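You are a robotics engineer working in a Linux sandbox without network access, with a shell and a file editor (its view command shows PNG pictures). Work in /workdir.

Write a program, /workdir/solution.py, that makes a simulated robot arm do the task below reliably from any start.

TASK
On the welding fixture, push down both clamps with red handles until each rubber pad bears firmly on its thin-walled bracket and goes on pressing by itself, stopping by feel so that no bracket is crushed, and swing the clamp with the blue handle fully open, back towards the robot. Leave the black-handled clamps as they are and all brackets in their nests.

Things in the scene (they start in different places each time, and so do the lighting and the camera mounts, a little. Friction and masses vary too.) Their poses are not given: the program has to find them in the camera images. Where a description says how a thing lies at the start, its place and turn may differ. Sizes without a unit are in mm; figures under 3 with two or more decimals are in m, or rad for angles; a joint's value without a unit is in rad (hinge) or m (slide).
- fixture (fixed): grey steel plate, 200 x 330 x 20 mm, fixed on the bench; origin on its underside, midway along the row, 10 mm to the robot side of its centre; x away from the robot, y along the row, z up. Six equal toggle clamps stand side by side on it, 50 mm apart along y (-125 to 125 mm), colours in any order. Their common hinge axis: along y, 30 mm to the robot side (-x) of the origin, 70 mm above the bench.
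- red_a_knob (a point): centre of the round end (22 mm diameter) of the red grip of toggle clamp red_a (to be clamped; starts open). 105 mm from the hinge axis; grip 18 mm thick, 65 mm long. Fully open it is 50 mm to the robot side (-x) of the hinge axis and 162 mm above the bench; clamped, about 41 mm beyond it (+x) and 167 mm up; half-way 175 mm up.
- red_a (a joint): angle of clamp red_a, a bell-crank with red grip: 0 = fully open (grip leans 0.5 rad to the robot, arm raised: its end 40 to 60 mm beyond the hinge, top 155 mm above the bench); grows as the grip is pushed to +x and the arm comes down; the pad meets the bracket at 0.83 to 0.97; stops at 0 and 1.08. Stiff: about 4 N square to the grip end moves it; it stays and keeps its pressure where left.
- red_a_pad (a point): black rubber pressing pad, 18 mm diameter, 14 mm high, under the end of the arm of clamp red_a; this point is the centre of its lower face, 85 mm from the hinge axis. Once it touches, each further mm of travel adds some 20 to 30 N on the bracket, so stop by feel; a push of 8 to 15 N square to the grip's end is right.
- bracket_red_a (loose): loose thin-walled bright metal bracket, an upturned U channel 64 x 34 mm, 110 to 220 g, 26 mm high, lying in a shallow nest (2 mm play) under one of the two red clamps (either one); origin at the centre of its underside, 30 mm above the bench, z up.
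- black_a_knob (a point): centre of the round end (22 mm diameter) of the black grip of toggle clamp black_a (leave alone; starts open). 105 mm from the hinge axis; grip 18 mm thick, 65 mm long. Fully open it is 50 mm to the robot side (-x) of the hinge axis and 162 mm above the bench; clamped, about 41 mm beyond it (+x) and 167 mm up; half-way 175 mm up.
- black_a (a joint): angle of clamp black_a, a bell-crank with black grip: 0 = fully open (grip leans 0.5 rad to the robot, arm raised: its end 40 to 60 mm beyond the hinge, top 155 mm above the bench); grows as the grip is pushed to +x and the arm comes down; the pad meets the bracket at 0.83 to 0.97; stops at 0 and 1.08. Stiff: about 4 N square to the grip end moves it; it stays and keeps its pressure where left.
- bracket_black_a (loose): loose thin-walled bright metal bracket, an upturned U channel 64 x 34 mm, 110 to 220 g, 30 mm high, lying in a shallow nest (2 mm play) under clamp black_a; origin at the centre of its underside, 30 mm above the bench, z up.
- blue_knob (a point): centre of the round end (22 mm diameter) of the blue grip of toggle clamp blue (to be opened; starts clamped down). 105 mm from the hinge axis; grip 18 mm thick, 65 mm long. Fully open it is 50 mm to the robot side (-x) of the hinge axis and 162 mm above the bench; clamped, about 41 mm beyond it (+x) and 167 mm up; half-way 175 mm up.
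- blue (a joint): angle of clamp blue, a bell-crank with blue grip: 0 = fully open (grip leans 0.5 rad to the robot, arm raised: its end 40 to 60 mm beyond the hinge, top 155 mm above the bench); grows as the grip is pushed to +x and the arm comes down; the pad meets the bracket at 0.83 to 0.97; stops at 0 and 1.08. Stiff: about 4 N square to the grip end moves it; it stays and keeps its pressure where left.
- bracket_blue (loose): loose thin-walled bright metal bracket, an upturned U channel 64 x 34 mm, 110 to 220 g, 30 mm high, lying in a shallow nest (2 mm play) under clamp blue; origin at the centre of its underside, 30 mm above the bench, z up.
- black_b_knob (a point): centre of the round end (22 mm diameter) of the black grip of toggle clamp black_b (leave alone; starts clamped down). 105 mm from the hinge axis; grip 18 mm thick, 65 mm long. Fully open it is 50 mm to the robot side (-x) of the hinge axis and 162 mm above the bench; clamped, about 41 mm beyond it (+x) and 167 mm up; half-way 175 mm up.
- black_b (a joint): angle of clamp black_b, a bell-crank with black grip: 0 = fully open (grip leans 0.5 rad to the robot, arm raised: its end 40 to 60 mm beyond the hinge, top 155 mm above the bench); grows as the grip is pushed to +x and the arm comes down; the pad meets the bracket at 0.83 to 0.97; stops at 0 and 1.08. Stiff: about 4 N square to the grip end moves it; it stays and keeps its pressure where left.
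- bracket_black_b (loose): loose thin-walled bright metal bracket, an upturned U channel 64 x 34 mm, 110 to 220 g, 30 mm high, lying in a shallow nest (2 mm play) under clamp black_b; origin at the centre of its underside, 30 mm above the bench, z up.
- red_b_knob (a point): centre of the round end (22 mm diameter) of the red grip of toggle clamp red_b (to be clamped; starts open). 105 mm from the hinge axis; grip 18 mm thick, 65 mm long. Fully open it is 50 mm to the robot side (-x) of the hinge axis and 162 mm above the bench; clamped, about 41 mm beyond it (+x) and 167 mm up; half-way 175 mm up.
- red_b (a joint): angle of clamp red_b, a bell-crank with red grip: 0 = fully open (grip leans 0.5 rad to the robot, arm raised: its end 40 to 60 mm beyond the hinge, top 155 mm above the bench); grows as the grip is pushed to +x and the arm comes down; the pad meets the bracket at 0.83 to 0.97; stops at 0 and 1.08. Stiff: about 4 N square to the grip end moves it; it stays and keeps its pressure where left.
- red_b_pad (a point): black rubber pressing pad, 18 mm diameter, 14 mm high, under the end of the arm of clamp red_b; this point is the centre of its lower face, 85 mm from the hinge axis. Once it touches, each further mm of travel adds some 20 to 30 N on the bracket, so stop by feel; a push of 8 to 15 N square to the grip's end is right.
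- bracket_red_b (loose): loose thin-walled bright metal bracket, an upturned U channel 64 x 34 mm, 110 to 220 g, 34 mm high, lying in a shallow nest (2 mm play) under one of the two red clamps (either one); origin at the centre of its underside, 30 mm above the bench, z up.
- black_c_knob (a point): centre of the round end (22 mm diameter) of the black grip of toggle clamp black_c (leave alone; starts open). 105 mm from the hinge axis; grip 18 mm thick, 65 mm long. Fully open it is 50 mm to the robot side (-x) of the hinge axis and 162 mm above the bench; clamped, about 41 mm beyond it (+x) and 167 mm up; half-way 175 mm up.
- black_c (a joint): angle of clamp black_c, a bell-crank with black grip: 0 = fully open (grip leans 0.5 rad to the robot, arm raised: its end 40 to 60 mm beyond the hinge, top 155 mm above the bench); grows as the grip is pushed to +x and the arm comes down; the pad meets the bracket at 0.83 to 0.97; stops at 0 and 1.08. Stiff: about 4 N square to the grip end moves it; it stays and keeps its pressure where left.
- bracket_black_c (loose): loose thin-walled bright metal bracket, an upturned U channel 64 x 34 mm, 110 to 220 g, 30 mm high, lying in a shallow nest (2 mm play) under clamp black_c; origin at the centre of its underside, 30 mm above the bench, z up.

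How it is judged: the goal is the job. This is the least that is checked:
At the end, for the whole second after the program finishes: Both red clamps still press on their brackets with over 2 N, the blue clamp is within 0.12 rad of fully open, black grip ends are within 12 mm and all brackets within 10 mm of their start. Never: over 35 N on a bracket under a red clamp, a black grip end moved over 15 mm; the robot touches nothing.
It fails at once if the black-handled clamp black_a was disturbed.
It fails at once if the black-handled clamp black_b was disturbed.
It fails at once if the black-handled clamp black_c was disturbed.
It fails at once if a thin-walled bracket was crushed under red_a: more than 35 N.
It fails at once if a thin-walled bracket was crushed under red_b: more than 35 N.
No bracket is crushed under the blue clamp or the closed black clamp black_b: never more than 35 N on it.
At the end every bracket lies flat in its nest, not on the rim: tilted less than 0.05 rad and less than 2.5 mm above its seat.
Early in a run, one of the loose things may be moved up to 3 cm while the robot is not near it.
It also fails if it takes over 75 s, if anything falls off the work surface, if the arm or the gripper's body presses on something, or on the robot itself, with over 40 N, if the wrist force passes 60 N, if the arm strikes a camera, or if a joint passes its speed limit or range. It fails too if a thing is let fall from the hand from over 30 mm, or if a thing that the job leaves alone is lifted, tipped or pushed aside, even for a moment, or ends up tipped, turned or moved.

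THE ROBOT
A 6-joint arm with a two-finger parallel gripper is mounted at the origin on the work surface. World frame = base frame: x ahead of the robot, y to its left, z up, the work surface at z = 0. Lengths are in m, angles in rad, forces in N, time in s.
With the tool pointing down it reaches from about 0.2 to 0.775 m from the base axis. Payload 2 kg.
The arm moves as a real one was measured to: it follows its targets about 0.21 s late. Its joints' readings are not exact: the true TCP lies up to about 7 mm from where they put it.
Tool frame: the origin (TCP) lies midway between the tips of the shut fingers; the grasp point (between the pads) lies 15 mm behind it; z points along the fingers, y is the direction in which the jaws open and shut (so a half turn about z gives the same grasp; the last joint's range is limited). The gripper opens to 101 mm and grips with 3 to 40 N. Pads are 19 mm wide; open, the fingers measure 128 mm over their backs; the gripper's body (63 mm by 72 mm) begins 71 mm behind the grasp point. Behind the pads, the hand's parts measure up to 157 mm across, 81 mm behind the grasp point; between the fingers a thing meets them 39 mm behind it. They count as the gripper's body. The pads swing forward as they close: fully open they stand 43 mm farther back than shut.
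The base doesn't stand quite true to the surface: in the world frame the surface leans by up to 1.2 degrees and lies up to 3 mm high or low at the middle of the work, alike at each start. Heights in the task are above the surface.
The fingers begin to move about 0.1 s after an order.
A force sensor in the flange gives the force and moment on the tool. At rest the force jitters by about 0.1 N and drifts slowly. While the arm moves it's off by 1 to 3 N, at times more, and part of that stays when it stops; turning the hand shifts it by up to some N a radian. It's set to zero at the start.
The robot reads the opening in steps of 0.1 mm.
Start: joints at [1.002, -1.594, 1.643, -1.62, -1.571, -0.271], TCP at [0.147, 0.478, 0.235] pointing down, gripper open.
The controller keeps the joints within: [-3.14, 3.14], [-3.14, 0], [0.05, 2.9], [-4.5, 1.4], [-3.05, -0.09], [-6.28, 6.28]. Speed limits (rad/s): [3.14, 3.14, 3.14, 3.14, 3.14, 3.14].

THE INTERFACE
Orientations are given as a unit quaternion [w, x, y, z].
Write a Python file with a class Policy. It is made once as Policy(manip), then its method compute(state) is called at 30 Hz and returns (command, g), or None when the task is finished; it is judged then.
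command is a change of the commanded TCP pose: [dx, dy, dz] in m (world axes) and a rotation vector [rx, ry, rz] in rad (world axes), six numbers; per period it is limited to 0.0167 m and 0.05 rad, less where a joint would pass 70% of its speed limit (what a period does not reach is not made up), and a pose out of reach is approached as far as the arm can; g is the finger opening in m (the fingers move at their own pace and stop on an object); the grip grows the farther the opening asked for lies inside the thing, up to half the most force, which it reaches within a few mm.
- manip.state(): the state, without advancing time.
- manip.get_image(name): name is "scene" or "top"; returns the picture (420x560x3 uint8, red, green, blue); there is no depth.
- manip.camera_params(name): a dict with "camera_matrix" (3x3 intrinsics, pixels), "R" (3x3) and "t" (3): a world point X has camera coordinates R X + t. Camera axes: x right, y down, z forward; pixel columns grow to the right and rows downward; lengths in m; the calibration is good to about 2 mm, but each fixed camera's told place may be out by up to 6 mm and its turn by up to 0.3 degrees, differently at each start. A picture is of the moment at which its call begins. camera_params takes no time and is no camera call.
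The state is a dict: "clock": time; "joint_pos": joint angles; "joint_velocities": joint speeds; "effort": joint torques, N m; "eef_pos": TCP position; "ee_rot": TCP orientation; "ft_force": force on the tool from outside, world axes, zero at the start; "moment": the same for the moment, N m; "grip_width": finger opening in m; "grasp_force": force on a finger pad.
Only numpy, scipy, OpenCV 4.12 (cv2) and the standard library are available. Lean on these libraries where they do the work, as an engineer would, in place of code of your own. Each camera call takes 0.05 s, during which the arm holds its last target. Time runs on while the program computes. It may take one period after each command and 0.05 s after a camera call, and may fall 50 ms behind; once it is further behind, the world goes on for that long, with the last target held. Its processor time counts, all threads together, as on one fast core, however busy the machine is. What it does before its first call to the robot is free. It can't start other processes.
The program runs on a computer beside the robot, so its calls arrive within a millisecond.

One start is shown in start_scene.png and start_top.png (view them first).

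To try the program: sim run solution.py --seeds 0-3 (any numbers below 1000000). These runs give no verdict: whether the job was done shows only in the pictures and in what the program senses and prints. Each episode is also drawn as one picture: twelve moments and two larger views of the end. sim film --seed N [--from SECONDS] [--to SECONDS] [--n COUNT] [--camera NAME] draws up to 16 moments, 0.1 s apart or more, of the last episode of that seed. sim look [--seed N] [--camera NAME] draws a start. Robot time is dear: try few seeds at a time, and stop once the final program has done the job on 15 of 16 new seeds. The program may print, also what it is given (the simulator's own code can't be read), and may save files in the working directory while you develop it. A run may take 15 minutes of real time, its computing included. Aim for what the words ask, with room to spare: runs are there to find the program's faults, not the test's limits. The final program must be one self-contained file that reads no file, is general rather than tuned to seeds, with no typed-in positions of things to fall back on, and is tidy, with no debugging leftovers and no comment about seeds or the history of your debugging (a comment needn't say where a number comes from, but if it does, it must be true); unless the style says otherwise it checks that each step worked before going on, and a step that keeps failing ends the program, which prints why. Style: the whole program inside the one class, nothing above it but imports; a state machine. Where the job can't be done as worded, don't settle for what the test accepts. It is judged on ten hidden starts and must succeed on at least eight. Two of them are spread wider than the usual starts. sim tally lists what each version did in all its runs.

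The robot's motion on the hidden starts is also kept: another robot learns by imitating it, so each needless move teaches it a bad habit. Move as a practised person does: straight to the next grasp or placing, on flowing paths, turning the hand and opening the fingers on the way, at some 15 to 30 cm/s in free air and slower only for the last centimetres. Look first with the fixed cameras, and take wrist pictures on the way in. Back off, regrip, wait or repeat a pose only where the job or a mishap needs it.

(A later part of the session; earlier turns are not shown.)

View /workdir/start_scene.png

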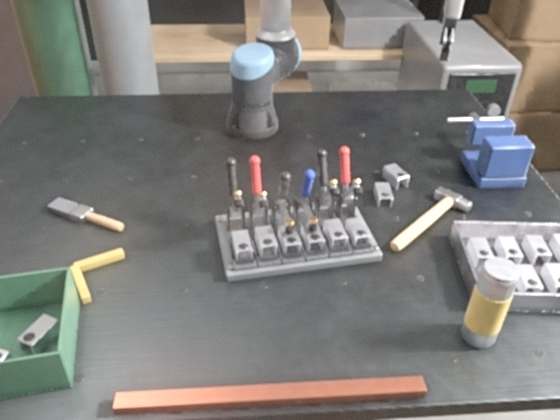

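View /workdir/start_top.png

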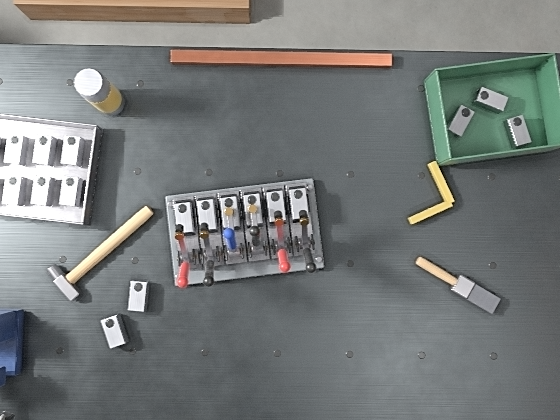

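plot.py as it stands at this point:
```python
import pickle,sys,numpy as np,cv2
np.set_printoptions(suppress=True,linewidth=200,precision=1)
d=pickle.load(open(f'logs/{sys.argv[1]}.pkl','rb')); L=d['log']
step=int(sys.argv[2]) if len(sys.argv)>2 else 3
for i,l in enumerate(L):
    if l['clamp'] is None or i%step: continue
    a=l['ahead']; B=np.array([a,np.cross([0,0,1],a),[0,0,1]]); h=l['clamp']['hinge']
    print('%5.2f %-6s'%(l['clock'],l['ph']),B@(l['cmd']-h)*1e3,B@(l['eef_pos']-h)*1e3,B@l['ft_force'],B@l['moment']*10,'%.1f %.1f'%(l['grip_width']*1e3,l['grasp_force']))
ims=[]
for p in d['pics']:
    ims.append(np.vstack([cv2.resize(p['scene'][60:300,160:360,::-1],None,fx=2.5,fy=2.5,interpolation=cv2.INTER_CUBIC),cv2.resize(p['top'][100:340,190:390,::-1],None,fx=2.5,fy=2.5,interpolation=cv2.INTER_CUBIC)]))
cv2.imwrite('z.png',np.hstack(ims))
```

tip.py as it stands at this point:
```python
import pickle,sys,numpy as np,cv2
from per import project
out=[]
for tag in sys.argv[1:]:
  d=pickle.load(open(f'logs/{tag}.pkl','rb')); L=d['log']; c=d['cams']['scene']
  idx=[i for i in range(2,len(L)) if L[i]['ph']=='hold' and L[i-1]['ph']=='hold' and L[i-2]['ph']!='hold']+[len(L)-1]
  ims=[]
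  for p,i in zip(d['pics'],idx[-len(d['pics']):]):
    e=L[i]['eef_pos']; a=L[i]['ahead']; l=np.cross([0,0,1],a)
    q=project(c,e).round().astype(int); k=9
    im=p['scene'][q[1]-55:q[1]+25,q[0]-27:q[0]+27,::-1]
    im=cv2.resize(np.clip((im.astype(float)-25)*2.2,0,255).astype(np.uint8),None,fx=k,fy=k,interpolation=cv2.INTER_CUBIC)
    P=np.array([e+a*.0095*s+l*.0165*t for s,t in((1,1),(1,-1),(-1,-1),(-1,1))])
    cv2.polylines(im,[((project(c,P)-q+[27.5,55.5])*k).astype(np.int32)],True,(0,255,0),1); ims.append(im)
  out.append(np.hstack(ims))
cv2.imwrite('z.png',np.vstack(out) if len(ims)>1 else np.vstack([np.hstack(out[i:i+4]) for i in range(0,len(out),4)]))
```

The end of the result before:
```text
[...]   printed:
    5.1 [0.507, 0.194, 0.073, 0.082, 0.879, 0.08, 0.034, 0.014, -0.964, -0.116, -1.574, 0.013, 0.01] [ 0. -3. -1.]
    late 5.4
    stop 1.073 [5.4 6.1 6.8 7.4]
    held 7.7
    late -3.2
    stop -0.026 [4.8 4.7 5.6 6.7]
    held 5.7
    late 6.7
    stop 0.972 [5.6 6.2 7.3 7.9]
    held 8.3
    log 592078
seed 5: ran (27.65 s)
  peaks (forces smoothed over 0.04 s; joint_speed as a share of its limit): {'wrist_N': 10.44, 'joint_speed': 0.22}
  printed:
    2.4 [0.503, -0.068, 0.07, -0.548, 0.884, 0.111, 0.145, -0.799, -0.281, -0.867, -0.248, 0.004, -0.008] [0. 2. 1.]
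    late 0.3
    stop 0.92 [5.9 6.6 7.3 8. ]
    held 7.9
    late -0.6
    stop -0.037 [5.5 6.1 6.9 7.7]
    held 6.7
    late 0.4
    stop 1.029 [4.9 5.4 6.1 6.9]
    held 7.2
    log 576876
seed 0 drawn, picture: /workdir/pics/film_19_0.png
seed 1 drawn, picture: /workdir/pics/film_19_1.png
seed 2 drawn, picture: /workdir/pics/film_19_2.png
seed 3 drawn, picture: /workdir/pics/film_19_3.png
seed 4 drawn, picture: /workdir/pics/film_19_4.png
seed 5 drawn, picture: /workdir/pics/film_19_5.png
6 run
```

```bash
cd /workdir; python3 plot.py 589804 2 | awk '$1>2.6' | awk '!($2=="feel" && NR%5)' | head -150; python3 tip.py 585559 592441 568215; cp z.png z1.png;  python3 tip.py 589804 592078 576876
```

View /workdir/z1.png

View /workdir/z.png

```text
 2.67 approach [-76.7   4.1 130.7] [-95.8  32.4 137.2] [ 6.3 -6.9 -0.3] [-3.3 -3.1 -0.7] 6.0 0.0
 2.73 approach [-74.2   0.6 122.2] [-89.5  23.2 136.2] [ 6.4 -6.4 -0.6] [-2.6 -2.4 -0.7] 6.0 0.0
 2.80 approach [-73.8  -0.  110.1] [-84.2  15.6 134.2] [ 6.5 -6.9 -0. ] [-2.7 -2.5 -0.7] 6.0 0.0
 2.87 approach [-73.8  -0.   96.4] [-80.    9.5 129.8] [ 6.  -7.3  0.9] [-2.9 -2.5 -0.7] 6.0 0.0
 2.98 approach [-73.8  -0.   85. ] [-75.9   3.5 115.6] [ 6.  -7.2 -0.2] [-2.6 -2.4 -0.7] 6.0 0.0
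 3.05 approach [-73.7   0.   76.3] [-74.9   1.9 107.1] [ 6.4 -7.2  0.4] [-2.4 -2.5 -0.7] 6.0 0.0
 3.12 approach [-72.5   0.   70.4] [-74.2   1.   98.6] [ 6.3 -6.7 -0.2] [-2.4 -2.3 -0.8] 6.0 0.0
 3.18 approach [-69.8  -0.   68.4] [-73.8   0.5  90. ] [ 5.7 -7.  -0.3] [-2.3 -2.  -0.7] 6.0 0.0
 3.25 swing  [-67.1  -0.   69.9] [-73.3   0.3  82.3] [ 5.9 -6.8 -0.1] [-2.  -1.8 -0.6] 6.0 0.0
 3.32 swing  [-64.7  -0.   71.6] [-72.1   0.2  76.6] [ 5.8 -7.2 -0.7] [-2.  -1.9 -0.8] 6.0 0.0
 3.38 swing  [-62.2  -0.   73.2] [-70.3   0.1  73.6] [ 5.7 -6.7 -0.6] [-2.2 -2.  -0.8] 6.0 0.0
 3.45 swing  [-59.8  -0.   74.7] [-68.2   0.1  72.5] [ 5.4 -6.5 -0.1] [-2.  -2.  -0.7] 6.0 0.0
 3.52 swing  [-57.3  -0.   76.2] [-65.9   0.   72.5] [ 5.5 -6.3 -0.5] [-2.1 -1.8 -0.7] 6.0 0.0
 3.58 swing  [-54.8   0.   77.6] [-63.5   0.   73.3] [ 5.6 -6.7 -0.3] [-2.2 -2.1 -0.8] 6.0 0.0
 3.65 swing  [-52.2  -0.   78.9] [-61.1  -0.   74.4] [ 5.5 -6.6 -0.6] [-2.3 -1.9 -0.6] 6.0 0.0
 3.72 swing  [-49.7  -0.   80.2] [-58.6   0.   75.6] [ 5.6 -6.6 -0.6] [-2.2 -1.9 -0.7] 6.0 0.0
 3.78 swing  [-47.1  -0.   81.4] [-56.1  -0.   76.9] [ 5.7 -7.  -0.1] [-2.2 -2.  -0.6] 6.0 0.0
 3.85 swing  [-43.6  -0.   83. ] [-54.   -0.   77.9] [ 2.1 -7.2 -2. ] [-3.4  9.6 -0.6] 6.0 1.7
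 3.92 swing  [-38.7   0.   84.9] [-51.5  -0.   79.2] [ 2.3 -6.8 -2.8] [-3.4  9.3 -0.6] 6.0 1.6
 3.98 swing  [-32.7   0.   87. ] [-48.6  -0.   80.5] [ 2.1 -6.9 -2.6] [-3.4  8.8 -0.8] 6.0 1.5
 4.05 swing  [-26.7  -0.   88.6] [-45.   -0.   82.1] [ 2.2 -6.8 -3.2] [-3.3  9.3 -0.6] 6.0 1.5
 4.12 swing  [-20.8  -0.   89. ] [-40.5   0.   83.8] [ 2.6 -7.3 -3. ] [-2.8  8.7 -0.8] 6.0 1.6
 4.18 swing  [-14.8  -0.   88.8] [-35.4   0.   85.5] [ 2.2 -7.1 -3.3] [-2.4  9.3 -0.6] 6.0 1.6
 4.25 swing  [-8.8 -0.  88.3] [-29.9  -0.   86.8] [ 2.1 -6.9 -1.2] [-2.2 10.5 -0.7] 6.0 1.8
 4.32 swing  [-4.3 -0.  87.6] [-24.1  -0.   87.8] [ 1. -6.  2.] [-0.8 12.7 -0.6] 6.0 2.2
 4.38 swing  [-0.7 -0.  86.8] [-18.2  -0.   88.3] [ 0.6 -5.6  4.2] [ 0.4 12.5 -0.5] 6.0 2.3
 4.45 swing  [ 2.   0.  86.1] [-12.8   0.   88.3] [ 1.9 -5.5  3.7] [ 1.1 11.2 -0.5] 6.0 2.2
 4.52 swing  [ 3.9 -0.  85.5] [-8.1  0.1 87.8] [ 1.8 -5.6  3.7] [ 1.4 10.2 -0.4] 6.0 2.0
 4.58 swing  [ 5.1  0.  85.1] [-4.1  0.1 87.2] [ 2.3 -5.5  3.5] [ 1.4  9.4 -0.4] 6.0 1.9
 4.65 swing  [ 5.4  0.  85. ] [-0.9  0.1 86.6] [ 2.4 -5.6  3.2] [ 1.3  9.  -0.5] 6.0 1.9
 4.98 feel   [ 6.4  0.  84.6] [ 5.2  0.1 85. ] [ 2.4 -5.5  2.9] [ 1.   8.2 -0.6] 6.0 1.7
 5.32 feel   [ 7.4  0.  84.2] [ 6.5  0.1 84.6] [ 2.2 -5.8  3.2] [ 1.1  8.1 -0.6] 6.0 1.7
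 5.65 feel   [ 8.5  0.  83.8] [ 7.6  0.1 84.2] [ 2.2 -5.7  3.3] [ 1.1  8.2 -0.5] 6.0 1.7
 5.98 feel   [ 9.5 -0.  83.4] [ 8.6  0.1 83.9] [ 2.5 -5.7  3.5] [ 1.   7.7 -0.6] 6.0 1.7
 6.32 feel   [10.4 -0.  82.9] [ 9.6  0.1 83.4] [ 2.6 -5.6  3.4] [ 1.1  7.8 -0.6] 6.0 1.8
 6.65 feel   [11.4 -0.  82.5] [10.6  0.1 83. ] [ 2.6 -5.5  3.9] [ 1.4  7.6 -0.6] 6.0 1.9
 6.98 feel   [12.4 -0.  82. ] [11.6  0.1 82.6] [ 2.5 -5.2  4.7] [ 1.5  7.4 -0.5] 6.1 2.0
 7.32 feel   [13.3  0.  81.5] [12.6  0.1 82.2] [ 2.8 -5.4  4.9] [ 1.5  7.  -0.5] 6.1 2.1
 7.65 feel   [14.3  0.  81. ] [13.6  0.1 81.8] [ 3.1 -5.4  5.3] [ 1.8  6.5 -0.5] 6.1 2.2
 7.98 feel   [15.2 -0.  80.5] [14.6  0.1 81.3] [ 3.2 -5.4  5.2] [ 1.9  6.5 -0.5] 6.1 2.2
 8.32 feel   [16.2  0.  80. ] [15.5  0.1 80.8] [ 3.1 -5.2  5.6] [ 2.2  6.2 -0.6] 6.1 2.2
 8.65 feel   [17.1 -0.  79.4] [16.5  0.1 80.2] [ 3.1 -5.6  5.3] [ 2.2  6.2 -0.7] 6.1 2.2
 8.98 feel   [18.  -0.  78.9] [17.4  0.1 79.7] [ 3.  -5.4  6. ] [ 2.3  5.8 -0.5] 6.1 2.2
 9.32 feel   [18.9  0.  78.3] [18.3  0.1 79.1] [ 3.1 -5.3  5.9] [ 2.3  5.7 -0.5] 6.1 2.2
 9.65 feel   [19.7 -0.  77.7] [19.2  0.1 78.5] [ 3.1 -5.7  5.8] [ 2.3  5.7 -0.6] 6.1 2.2
 9.98 feel   [20.6 -0.  77.1] [20.1  0.1 78. ] [ 3.2 -5.5  5.9] [ 2.4  5.3 -0.5] 6.1 2.2
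10.32 feel   [21.5  0.  76.4] [20.9  0.1 77.3] [ 3.2 -5.6  5.4] [ 2.4  5.6 -0.5] 6.1 2.2
10.65 feel   [22.3  0.  75.8] [21.8  0.1 76.7] [ 3.6 -5.2  6.1] [ 2.8  4.9 -0.5] 6.1 2.3
10.98 feel   [23.1  0.  75.1] [22.6  0.2 76.1] [ 3.6 -5.1  5.8] [ 2.9  4.9 -0.6] 6.1 2.3
11.32 feel   [23.9  0.  74.5] [23.4  0.2 75.4] [ 3.  -5.3  5.5] [ 2.7  4.7 -0.5] 6.1 2.3
11.65 feel   [24.7 -0.  73.8] [24.2  0.1 74.8] [ 3.4 -4.9  6. ] [ 2.8  4.5 -0.5] 6.1 2.3
11.98 feel   [25.5  0.  73.1] [25.1  0.2 74.1] [ 4.  -5.1  5.7] [ 2.8  4.2 -0.6] 6.1 2.3
12.32 feel   [26.2 -0.  72.4] [25.8  0.2 73.4] [ 3.6 -4.8  6.5] [ 3.2  4.6 -0.7] 6.1 2.6
12.45 hold   [25.9 -0.  72.7] [26.1  0.2 73.3] [ 1.5 -4.6  9.3] [ 4.2 10.7 -0.3] 6.1 4.0
12.62 hold   [25.9 -0.  72.7] [26.1  0.2 73.3] [ 2.1 -4.7  8.5] [ 3.8  9.3 -0.5] 6.1 3.6
12.68 hold   [25.9 -0.  72.7] [26.   0.2 73.3] [ 2.3 -4.7  8.1] [ 3.5  8.9 -0.4] 6.1 3.5
12.75 hold   [25.9 -0.  72.7] [26.   0.2 73.3] [ 2.2 -4.8  8.2] [ 3.6  8.6 -0.5] 6.1 3.4
12.82 hold   [25.9 -0.  72.7] [26.   0.1 73.3] [ 2.4 -4.7  7.9] [ 3.5  8.2 -0.7] 6.1 3.4
12.88 hold   [25.9 -0.  72.7] [26.   0.2 73.3] [ 2.5 -4.7  8.1] [ 3.6  8.1 -0.5] 6.1 3.3
12.95 hold   [25.9 -0.  72.7] [26.   0.2 73.3] [ 2.3 -4.7  7.9] [ 3.5  8.1 -0.5] 6.1 3.3
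13.02 hold   [ 25.9 100.   73. ] [ 26.  100.1  73.7] [ 2.7 -4.7  8. ] [ 3.4  8.  -0.3] 6.1 3.3
13.08 approach [ 24.6 100.   73.3] [ 26.  100.1  73.7] [ 2.5 -4.7  8.1] [ 3.4  8.2 -0.6] 6.1 3.3
13.15 approach [ 22.1 100.   76.2] [ 26.  100.1  73.7] [ 3.1 -4.9  7.7] [ 3.3  6.7 -0.6] 6.1 3.1
13.22 approach [ 20.5 100.   82.6] [ 25.5 100.1  73.7] [ 5.1 -5.6  2.3] [ 1.2  0.2 -0.6] 6.1 1.0
13.28 approach [ 19.9 100.   91.7] [ 24.2 100.1  74.4] [ 5.8 -7.  -1. ] [-2.3 -2.1 -0.8] 6.0 0.0
13.35 approach [ 19.9 100.  103.6] [ 22.7 100.   77.3] [ 6.1 -6.6 -0.6] [-2.1 -2.  -0.7] 6.0 0.0
13.42 approach [ 19.9 100.  115.4] [ 21.6 100.   82.6] [ 5.9 -6.  -0.9] [-2.1 -1.8 -0.7] 6.0 0.0
13.48 approach [ 19.9 100.  124.6] [ 20.9 100.   90.4] [ 5.3 -6.1 -0.8] [-2.1 -2.  -0.7] 6.0 0.0
13.55 approach [ 21.1  97.8 131. ] [ 20.7 100.   99.8] [ 5.7 -6.3 -0.6] [-2.2 -2.1 -0.7] 6.0 0.0
13.62 approach [ 24.6  91.4 134.8] [ 20.6  99.8 109.4] [ 5.5 -6.2 -0.9] [-1.9 -2.1 -0.6] 6.0 0.0
13.68 approach [ 29.9  81.9 135.8] [ 21.  99. 118.] [ 6.  -5.9  0.1] [-1.5 -1.6 -0.7] 6.0 0.0
13.75 approach [ 36.5  70.1 135.8] [ 22.5  96.2 124.9] [ 5.5 -5.6  0.3] [-1.1 -1.6 -0.8] 6.0 0.0
13.82 approach [ 44.3  55.9 135.8] [ 25.4  91.  129.5] [ 5.1 -6.3 -0. ] [-1.  -1.5 -0.7] 6.0 0.0
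13.88 approach [ 52.9  40.3 135.8] [ 29.7  83.2 132.5] [ 4.9 -5.9 -0.1] [-1.  -1.5 -0.7] 6.0 0.0
13.95 approach [ 60.5  26.7 135.8] [ 35.4  73.  134.1] [ 4.5 -5.7  0.5] [-1.2 -1.4 -0.7] 6.0 0.0
14.02 approach [ 66.7  15.4 135.7] [ 42.3  60.8 135.1] [ 5.2 -6.2  0.1] [-1.9 -1.9 -0.7] 6.0 0.0
14.08 approach [ 71.5   6.9 133. ] [ 49.5  47.9 135.6] [ 5.7 -6.1  1. ] [-2.2 -2.2 -0.6] 6.0 0.0
14.15 approach [ 74.3   1.8 126.5] [ 56.4  35.3 135.7] [ 5.9 -5.8  0.1] [-2.6 -2.4 -0.6] 6.0 0.0
14.22 approach [ 75.3   0.  116. ] [ 62.6  24.1 134.7] [ 6.2 -7.1  0.4] [-3.  -2.6 -0.6] 6.0 0.0
14.28 approach [ 75.3   0.  102.6] [ 67.4  15.1 131.7] [ 6.3 -7.2  0.7] [-3.2 -2.5 -0.6] 6.0 0.0
14.35 approach [75.3  0.  89.8] [ 70.8   8.7 125.9] [ 6.4 -6.9  0.8] [-3.1 -2.6 -0.7] 6.0 0.0
14.42 approach [75.3  0.  79.7] [ 73.    4.8 117.3] [ 6.3 -6.9  0.6] [-2.7 -2.4 -0.7] 6.0 0.0
14.48 approach [74.7 -0.  72.2] [ 74.2   2.6 106.9] [ 5.8 -6.6  0.5] [-2.6 -2.3 -0.8] 6.0 0.0
14.55 approach [72.8  0.  67.8] [74.8  1.3 96.3] [ 6.1 -6.7 -0.3] [-2.5 -2.3 -0.7] 6.0 0.0
14.62 approach [69.8 -0.  67.9] [74.8  0.7 86.7] [ 6.  -6.9 -0.4] [-2.3 -2.4 -0.7] 6.0 0.0
14.68 swing  [67.4  0.  69.7] [74.1  0.4 79.1] [ 5.9 -6.4 -0.7] [-2.1 -2.5 -0.7] 6.0 0.0
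14.75 swing  [65.  -0.  71.3] [72.5  0.2 74.2] [ 6.  -6.9 -0.6] [-2.1 -2.3 -0.5] 6.0 0.0
14.82 swing  [62.6 -0.  72.9] [70.5  0.1 71.9] [ 6.  -6.6 -0.1] [-2.2 -2.2 -0.9] 6.0 0.0
14.88 swing  [60.1 -0.  74.5] [68.4  0.1 71.4] [ 6.1 -7.  -0.5] [-2.  -2.4 -0.9] 6.0 0.0
14.95 swing  [57.7 -0.  76. ] [66.2  0.  71.8] [ 6.  -6.6 -0.4] [-1.9 -2.3 -0.7] 6.0 0.0
15.02 swing  [55.2  0.  77.4] [63.8  0.  72.8] [ 5.9 -6.8 -0.5] [-2.1 -2.2 -0.7] 6.0 0.0
15.08 swing  [52.6 -0.  78.7] [61.4  0.  74. ] [ 5.8 -6.2 -0.1] [-2.2 -2.3 -0.8] 6.0 0.0
15.15 swing  [49.8  0.  80.2] [59.1  0.  75.3] [ 8.1 -6.5 -3.4] [ -2.4 -11.5  -0.8] 6.0 1.5
15.22 swing  [45.6  0.  82.1] [56.7  0.1 76.6] [ 9.7 -6.7 -3.3] [ -2.1 -13.4  -0.9] 6.0 1.6
15.28 swing  [40.   0.  84.4] [54.   0.1 77.9] [ 9.9 -6.4 -3.5] [ -1.6 -13.6  -0.9] 6.0 1.7
15.35 swing  [34.1 -0.  86.5] [50.8  0.1 79.5] [ 9.9 -6.6 -4. ] [ -1.2 -14.   -0.8] 6.0 1.7
15.42 swing  [28.1 -0.  88.3] [46.8  0.1 81.3] [ 9.4 -6.3 -3.3] [ -0.4 -14.3  -0.9] 6.0 1.8
15.48 swing  [22.1 -0.  89. ] [42.   0.1 83.2] [ 9.4 -5.9 -3.3] [ -0.  -14.2  -0.9] 6.0 1.9
15.55 swing  [16.1 -0.  88.9] [36.8  0.1 85.1] [ 9.8 -6.5 -4.2] [  0.1 -14.5  -0.8] 6.0 1.9
15.62 swing  [10.2  0.  88.5] [31.2  0.1 86.7] [11.1 -6.  -3.3] [  0.2 -15.4  -0.8] 6.0 2.0
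15.68 swing  [ 4.8  0.  87.7] [25.5  0.1 87.6] [10.9 -5.8 -3.9] [  0.1 -15.8  -0.9] 6.0 2.1
15.75 swing  [-0.  -0.  86.6] [19.7  0.1 88.1] [10.8 -6.1 -3. ] [  0.1 -16.1  -0.8] 6.0 2.2
15.82 swing  [-4.5  0.  85.3] [14.1  0.1 88.1] [10.4 -5.7 -1. ] [  0.8 -16.4  -0.9] 6.0 2.3
15.88 swing  [-8.2 -0.  83.9] [ 8.8  0.1 87.9] [10.7 -5.1  1.5] [  1.8 -15.7  -0.8] 6.1 2.2
15.95 swing  [-11.1   0.   82.6] [ 3.9  0.1 87.3] [10.1 -4.8  4. ] [  2.8 -14.6  -1. ] 6.1 2.1
16.02 swing  [-13.2  -0.   81.6] [-0.6  0.  86.3] [ 9.5 -5.5  3.8] [  2.2 -13.7  -0.9] 6.1 2.0
16.08 swing  [-14.6   0.   80.8] [-4.6  0.  85.1] [10.  -5.5  3.4] [  1.8 -13.4  -0.7] 6.1 1.9
16.15 swing  [-15.2   0.   80.5] [-7.8  0.  84. ] [ 9.5 -5.6  3.1] [  1.3 -12.9  -0.9] 6.1 1.8
16.42 feel   [-16.7  -0.   79.6] [-14.2   0.   81.3] [ 8.6 -5.9  5. ] [  1.3 -10.5  -0.7] 6.1 2.2
16.75 feel   [-18.5   0.   78.5] [-16.6   0.   80. ] [ 8.4 -5.2  5.6] [ 1.4 -9.7 -1. ] 6.1 2.4
17.08 feel   [-20.3  -0.   77.3] [-18.4   0.   78.8] [ 8.6 -5.6  6.4] [ 1.6 -9.4 -0.8] 6.1 2.4
17.42 feel   [-22.   -0.   76.1] [-20.2  -0.   77.6] [ 8.1 -5.8  5.9] [ 1.6 -8.5 -1.1] 6.1 2.4
17.75 feel   [-23.6   0.   74.7] [-21.9   0.   76.3] [ 7.7 -5.4  5.7] [ 1.7 -8.2 -0.9] 6.1 2.4
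18.08 feel   [-25.2   0.   73.4] [-23.5   0.   75. ] [ 8.2 -5.2  6.2] [ 1.9 -7.8 -0.9] 6.1 2.5
18.35 hold   [-25.2  -0.   73.4] [-24.5  -0.   74.1] [ 9.5 -5.2  9.2] [  3.1 -12.6  -0.9] 6.1 3.9
18.52 hold   [-25.2  -0.   73.4] [-24.5   0.   74.2] [ 9.5 -5.3  8.7] [  3.1 -12.3  -0.9] 6.1 3.7
18.58 hold   [-25.2  -0.   73.4] [-24.4   0.   74.2] [ 9.3 -5.3  8.4] [  3.2 -11.8  -0.9] 6.1 3.5
18.65 hold   [-25.2  -0.   73.4] [-24.4   0.   74.2] [ 9.2 -5.   8. ] [  3.4 -11.2  -0.9] 6.1 3.4
18.72 hold   [-25.2  -0.   73.4] [-24.4   0.   74.2] [ 9.  -5.1  8.1] [  3.3 -11.   -0.9] 6.1 3.4
18.78 hold   [-25.2  -0.   73.4] [-24.4   0.   74.3] [ 8.9 -5.   8. ] [  3.3 -10.8  -0.8] 6.1 3.3
18.85 hold   [-25.2  -0.   73.4] [-24.4   0.   74.3] [ 8.9 -5.2  8. ] [  3.4 -10.8  -0.9] 6.1 3.3
18.92 hold   [-25.2  -0.   73.4] [-24.4   0.   74.2] [ 8.8 -5.   7.8] [  3.3 -10.7  -0.9] 6.1 3.3
18.98 approach [-24.8  50.   73.6] [-24.4  50.   74.4] [ 9.  -5.2  7.8] [  3.3 -10.7  -0.8] 6.1 3.3
19.05 approach [-22.6  50.   74.7] [-24.4  50.   74.4] [ 9.  -5.2  7.9] [  3.3 -10.5  -1. ] 6.1 3.3
19.12 approach [-20.4  50.   79.4] [-24.3  50.   74.4] [ 7.8 -5.1  7.3] [ 3.1 -7.2 -0.9] 6.1 2.7
19.18 approach [-19.3  50.   87.1] [-23.8  50.1  74.7] [ 6.  -5.8  1.5] [ 0.7 -3.2 -0.7] 6.1 0.7
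19.25 approach [-19.2  50.   97.4] [-22.9  50.1  76.1] [ 5.6 -6.4 -0.7] [-2.  -2.  -0.6] 6.0 0.0
19.32 approach [-19.2  50.  109.8] [-21.6  50.1  80.1] [ 5.6 -6.9 -1.2] [-2.2 -2.2 -0.7] 6.0 0.0
19.38 approach [-19.2  50.  120.3] [-20.6  50.   86.5] [ 5.8 -6.5 -1.3] [-2.1 -2.1 -0.7] 6.0 0.0
19.45 approach [-19.5  49.6 128.1] [-19.9  50.   95.1] [ 5.6 -6.1 -0.4] [-2.2 -2.4 -0.8] 6.0 0.0
19.52 approach [-22.9  46.6 133.2] [-19.4  49.9 104.7] [ 6.2 -6.7  0.2] [-2.1 -2.4 -0.7] 6.0 0.0
19.58 approach [-29.6  40.6 135.7] [-19.3  49.6 113.8] [ 6.7 -6.1 -0.3] [-1.5 -2.8 -0.7] 6.0 0.0
19.65 approach [-38.5  32.6 136. ] [-20.6  48.4 121.6] [ 6.4 -5.6  0.5] [-1.3 -3.  -0.7] 6.0 0.0
19.72 approach [-49.1  23.  136. ] [-23.8  45.4 127.4] [ 6.2 -6.   0.3] [-1.4 -3.  -0.8] 6.0 0.0
19.78 approach [-58.9  14.2 136. ] [-29.2  40.6 131.1] [ 6.8 -6.  -0. ] [-1.4 -3.  -0.7] 6.0 0.0
19.85 approach [-66.6   7.2 135.1] [-36.6  33.9 133.3] [ 5.9 -6.6 -0.4] [-1.7 -2.4 -0.7] 6.0 0.0
19.92 approach [-71.8   2.6 130.4] [-44.9  26.2 134.6] [ 6.  -7.   0.2] [-2.  -2.1 -0.8] 6.0 0.0
19.98 approach [-74.3   0.3 121.5] [-53.2  18.6 134.9] [ 6.  -7.1  0.4] [-2.5 -1.8 -0.9] 6.0 0.0
20.05 approach [-74.6  -0.  109.2] [-60.4  12.1 133.4] [ 5.5 -7.2  0.1] [-2.7 -1.6 -0.7] 6.0 0.0
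20.12 approach [-74.6  -0.   95.6] [-65.8   7.1 129.1] [ 5.6 -7.   0.8] [-2.7 -1.3 -0.7] 6.0 0.0
20.18 approach [-74.6  -0.   84.4] [-69.4   3.9 121.8] [ 5.5 -7.1  0.8] [-2.6 -1.5 -0.7] 6.0 0.0
20.25 approach [-74.5  -0.   75.8] [-71.5   2.  112.1] [ 5.6 -6.7  0.2] [-2.4 -1.8 -0.7] 6.0 0.0
20.32 approach [-73.3  -0.   69.9] [-72.8   1.  101.4] [ 6.3 -6.6  0.1] [-2.3 -2.1 -0.8] 6.0 0.0
20.38 approach [-70.6   0.   67.8] [-73.4   0.5  91.4] [ 6.1 -6.7 -0.3] [-2.3 -2.  -0.8] 6.0 0.0
20.45 swing  [-67.9  -0.   69.3] [-73.4   0.2  82.8] [ 5.5 -6.2 -0.7] [-2.2 -1.9 -0.7] 6.0 0.0
20.52 swing  [-65.6  -0.   71. ] [-72.5   0.2  76.6] [ 5.3 -6.7 -0.5] [-2.1 -1.8 -0.7] 6.0 0.0
20.58 swing  [-63.1  -0.   72.6] [-70.9   0.1  73.3] [ 5.9 -6.3 -0.3] [-1.9 -2.  -0.7] 6.0 0.0
20.65 swing  [-60.7  -0.   74.2] [-68.9   0.1  72.1] [ 6.  -6.7 -0.5] [-2.1 -2.  -0.7] 6.0 0.0
20.72 swing  [-58.2  -0.   75.7] [-66.7   0.1  72. ] [ 5.7 -6.5 -0.4] [-2.2 -2.2 -0.8] 6.0 0.0
20.78 swing  [-55.7  -0.   77.1] [-64.3   0.   72.7] [ 5.2 -6.7 -0.2] [-2.  -1.8 -0.8] 6.0 0.0
```

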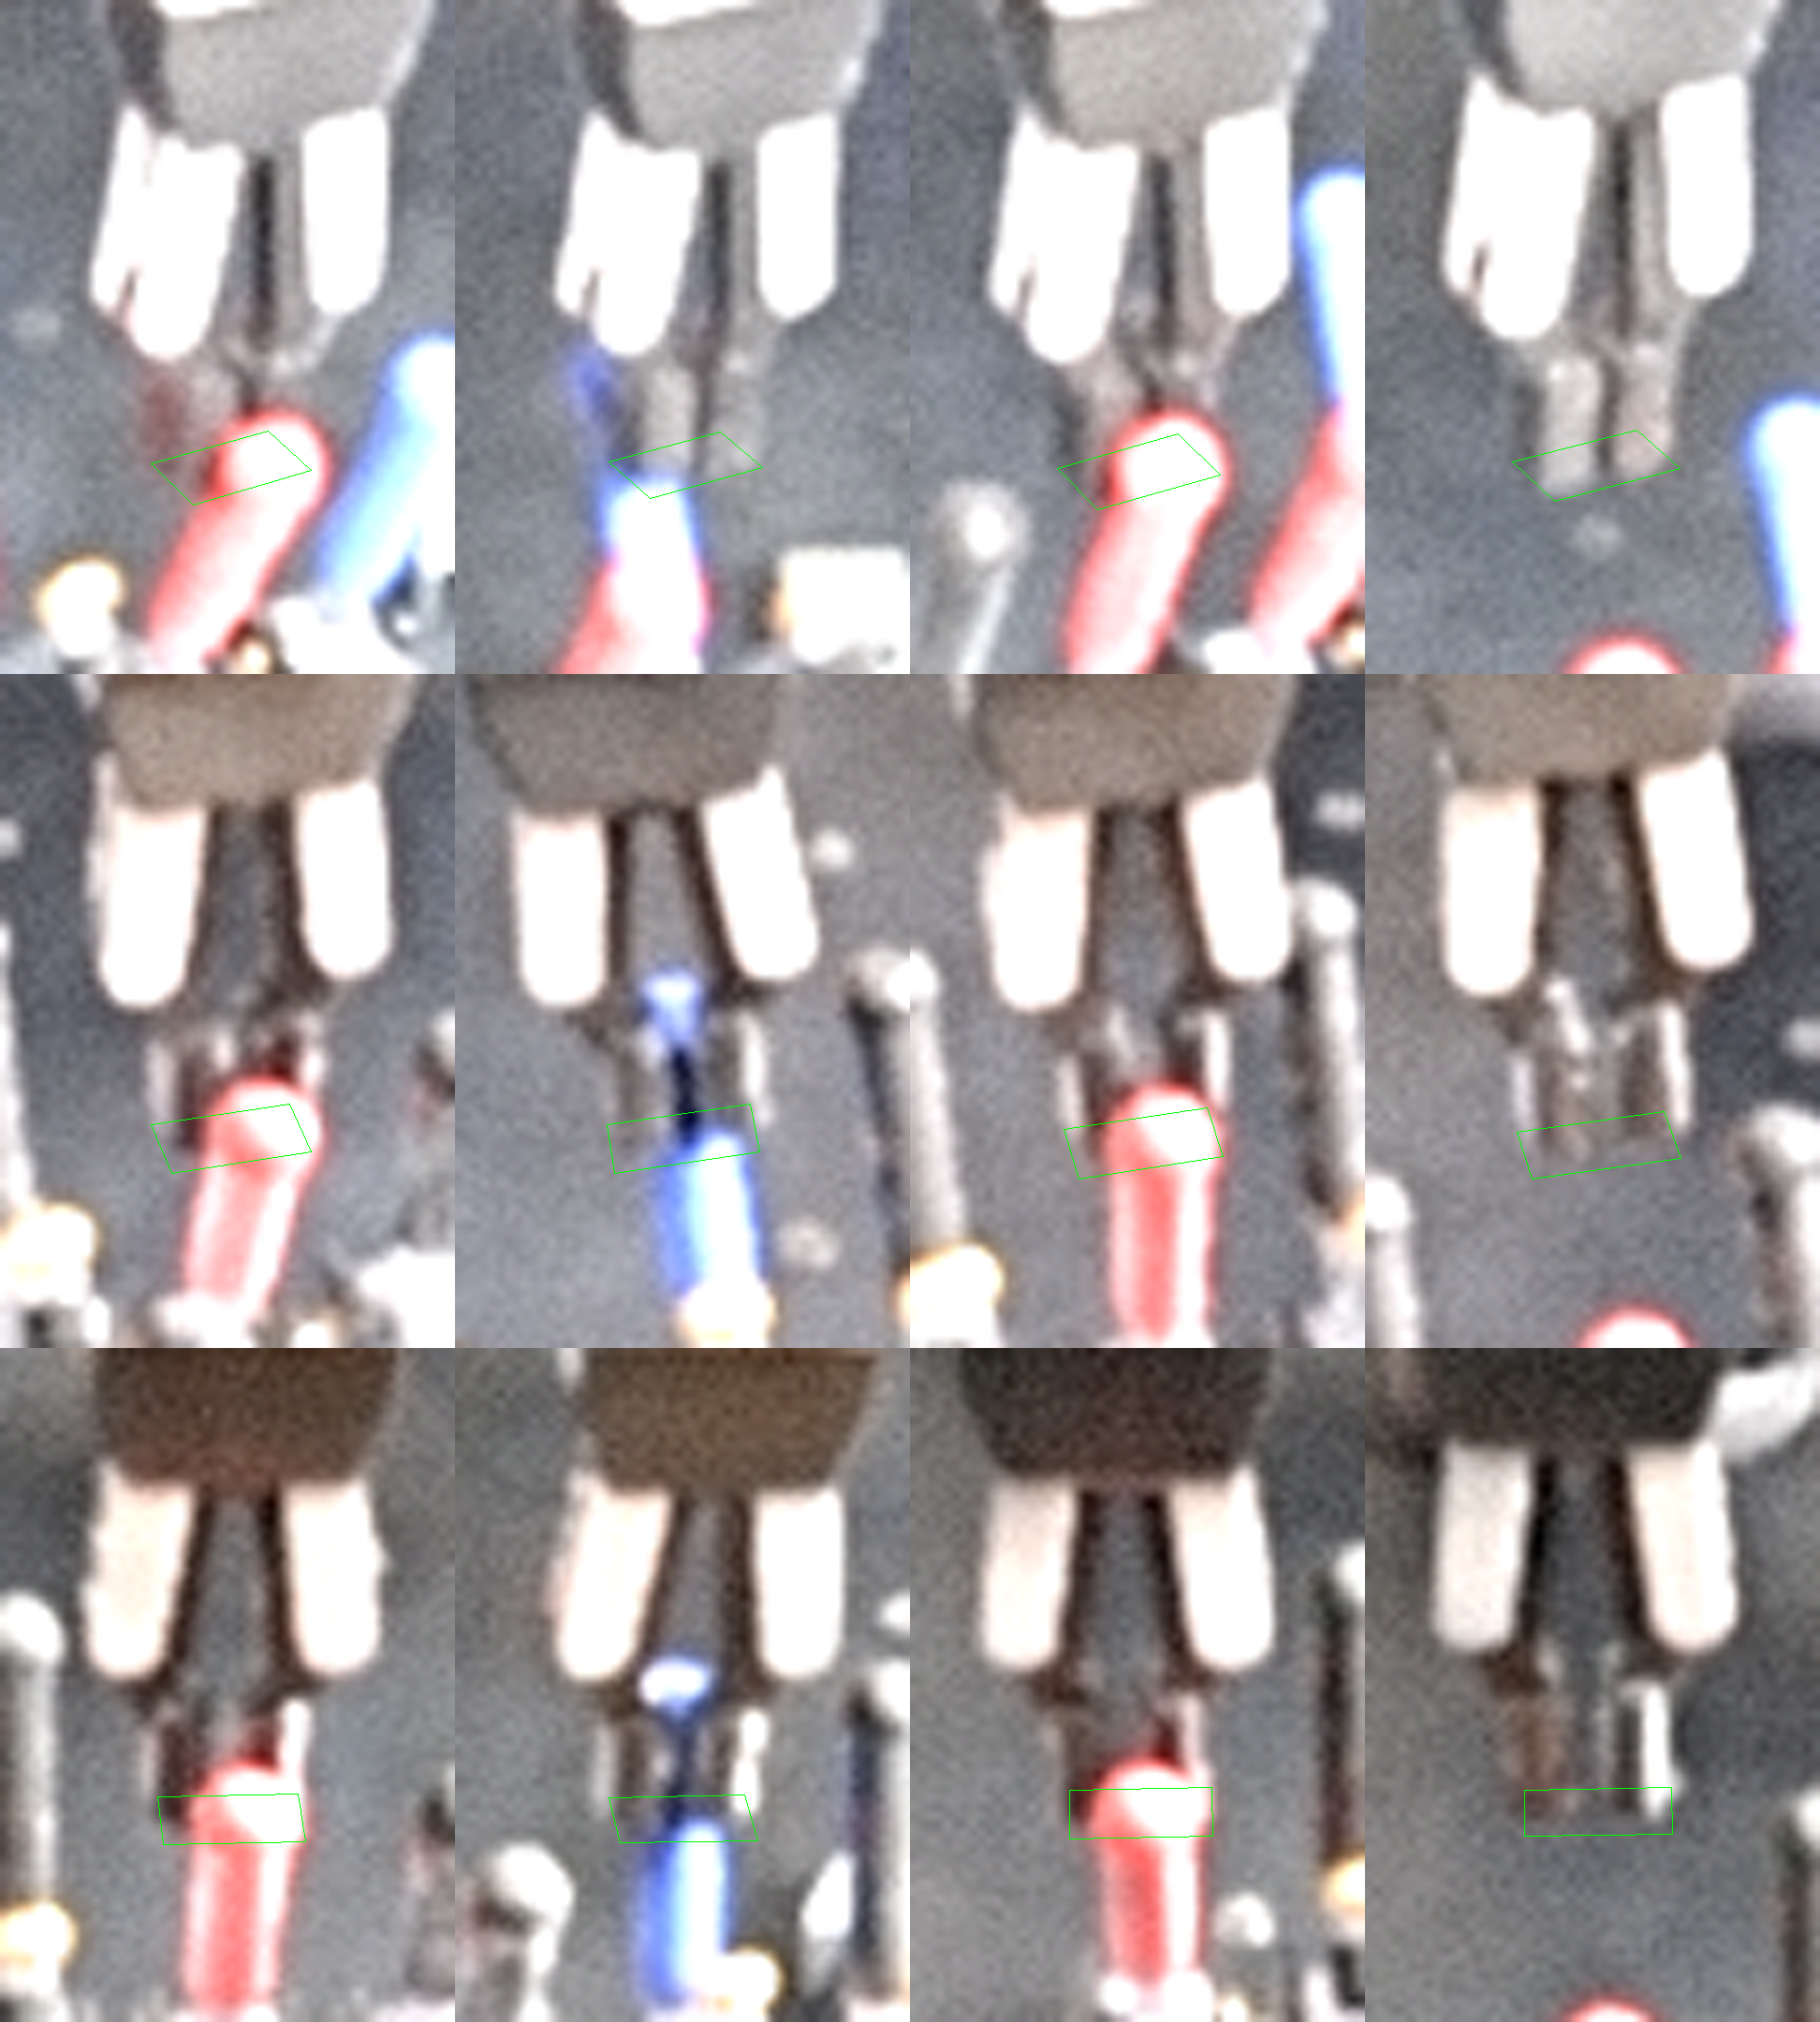

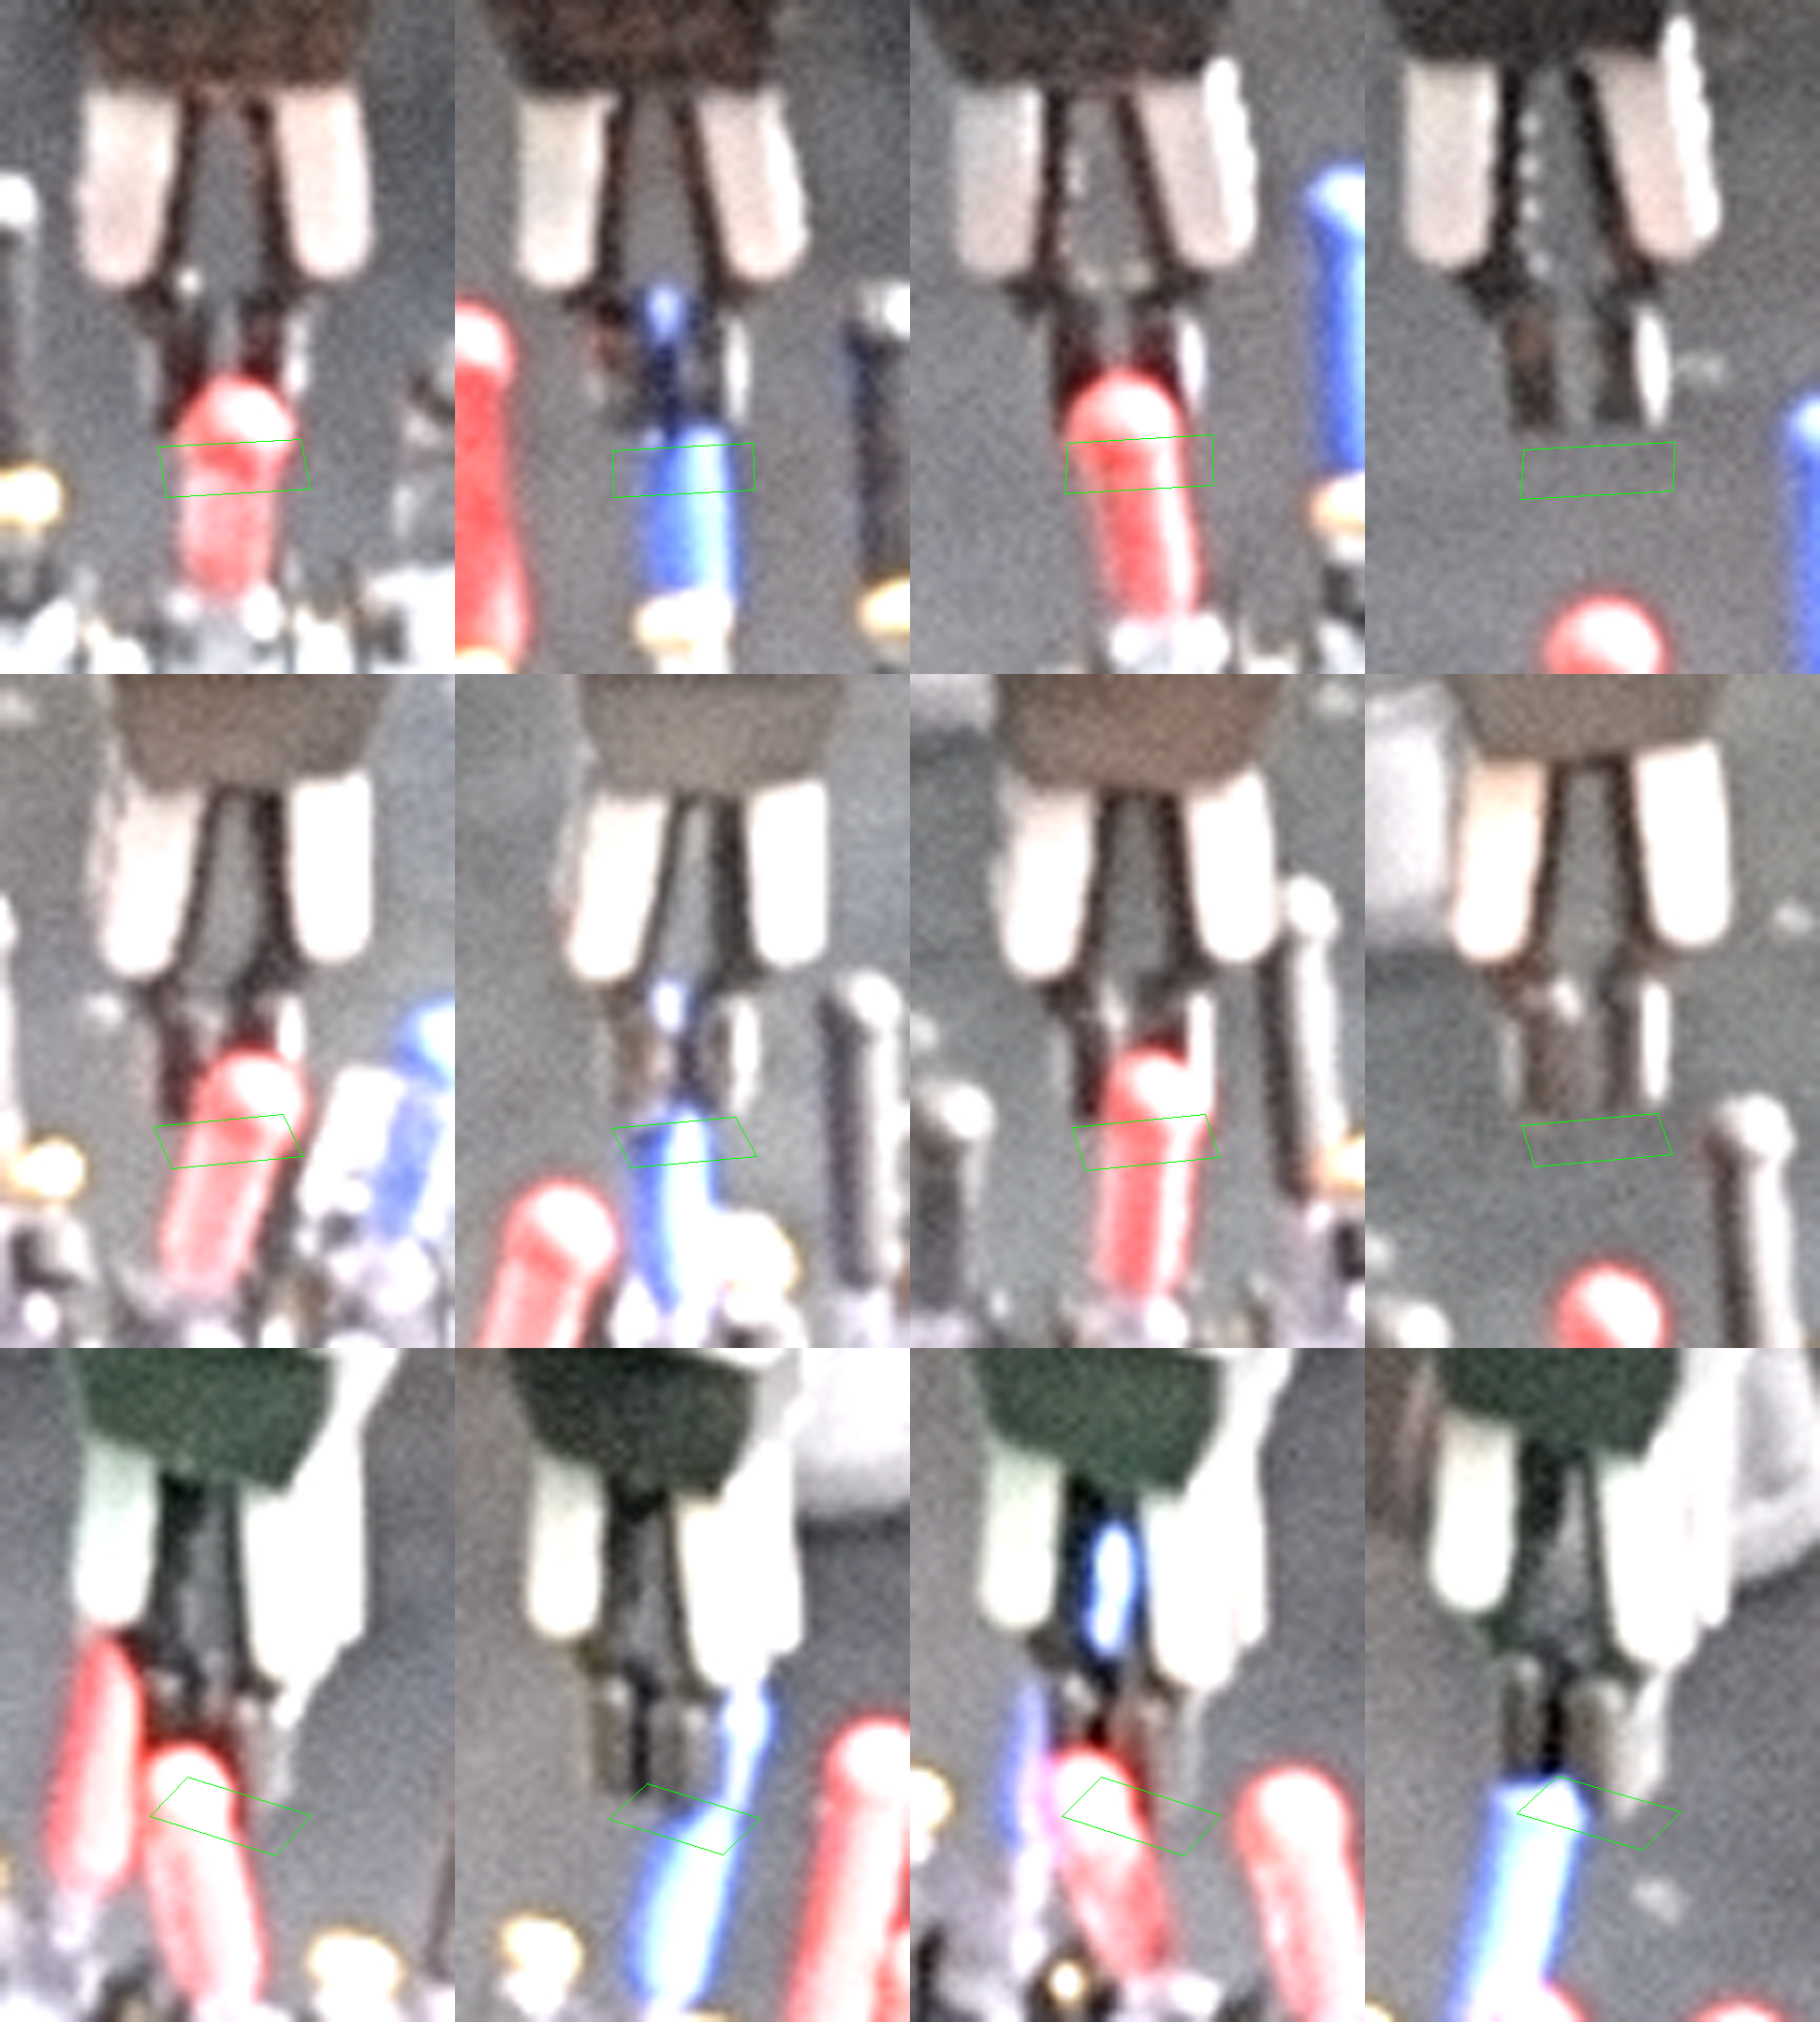

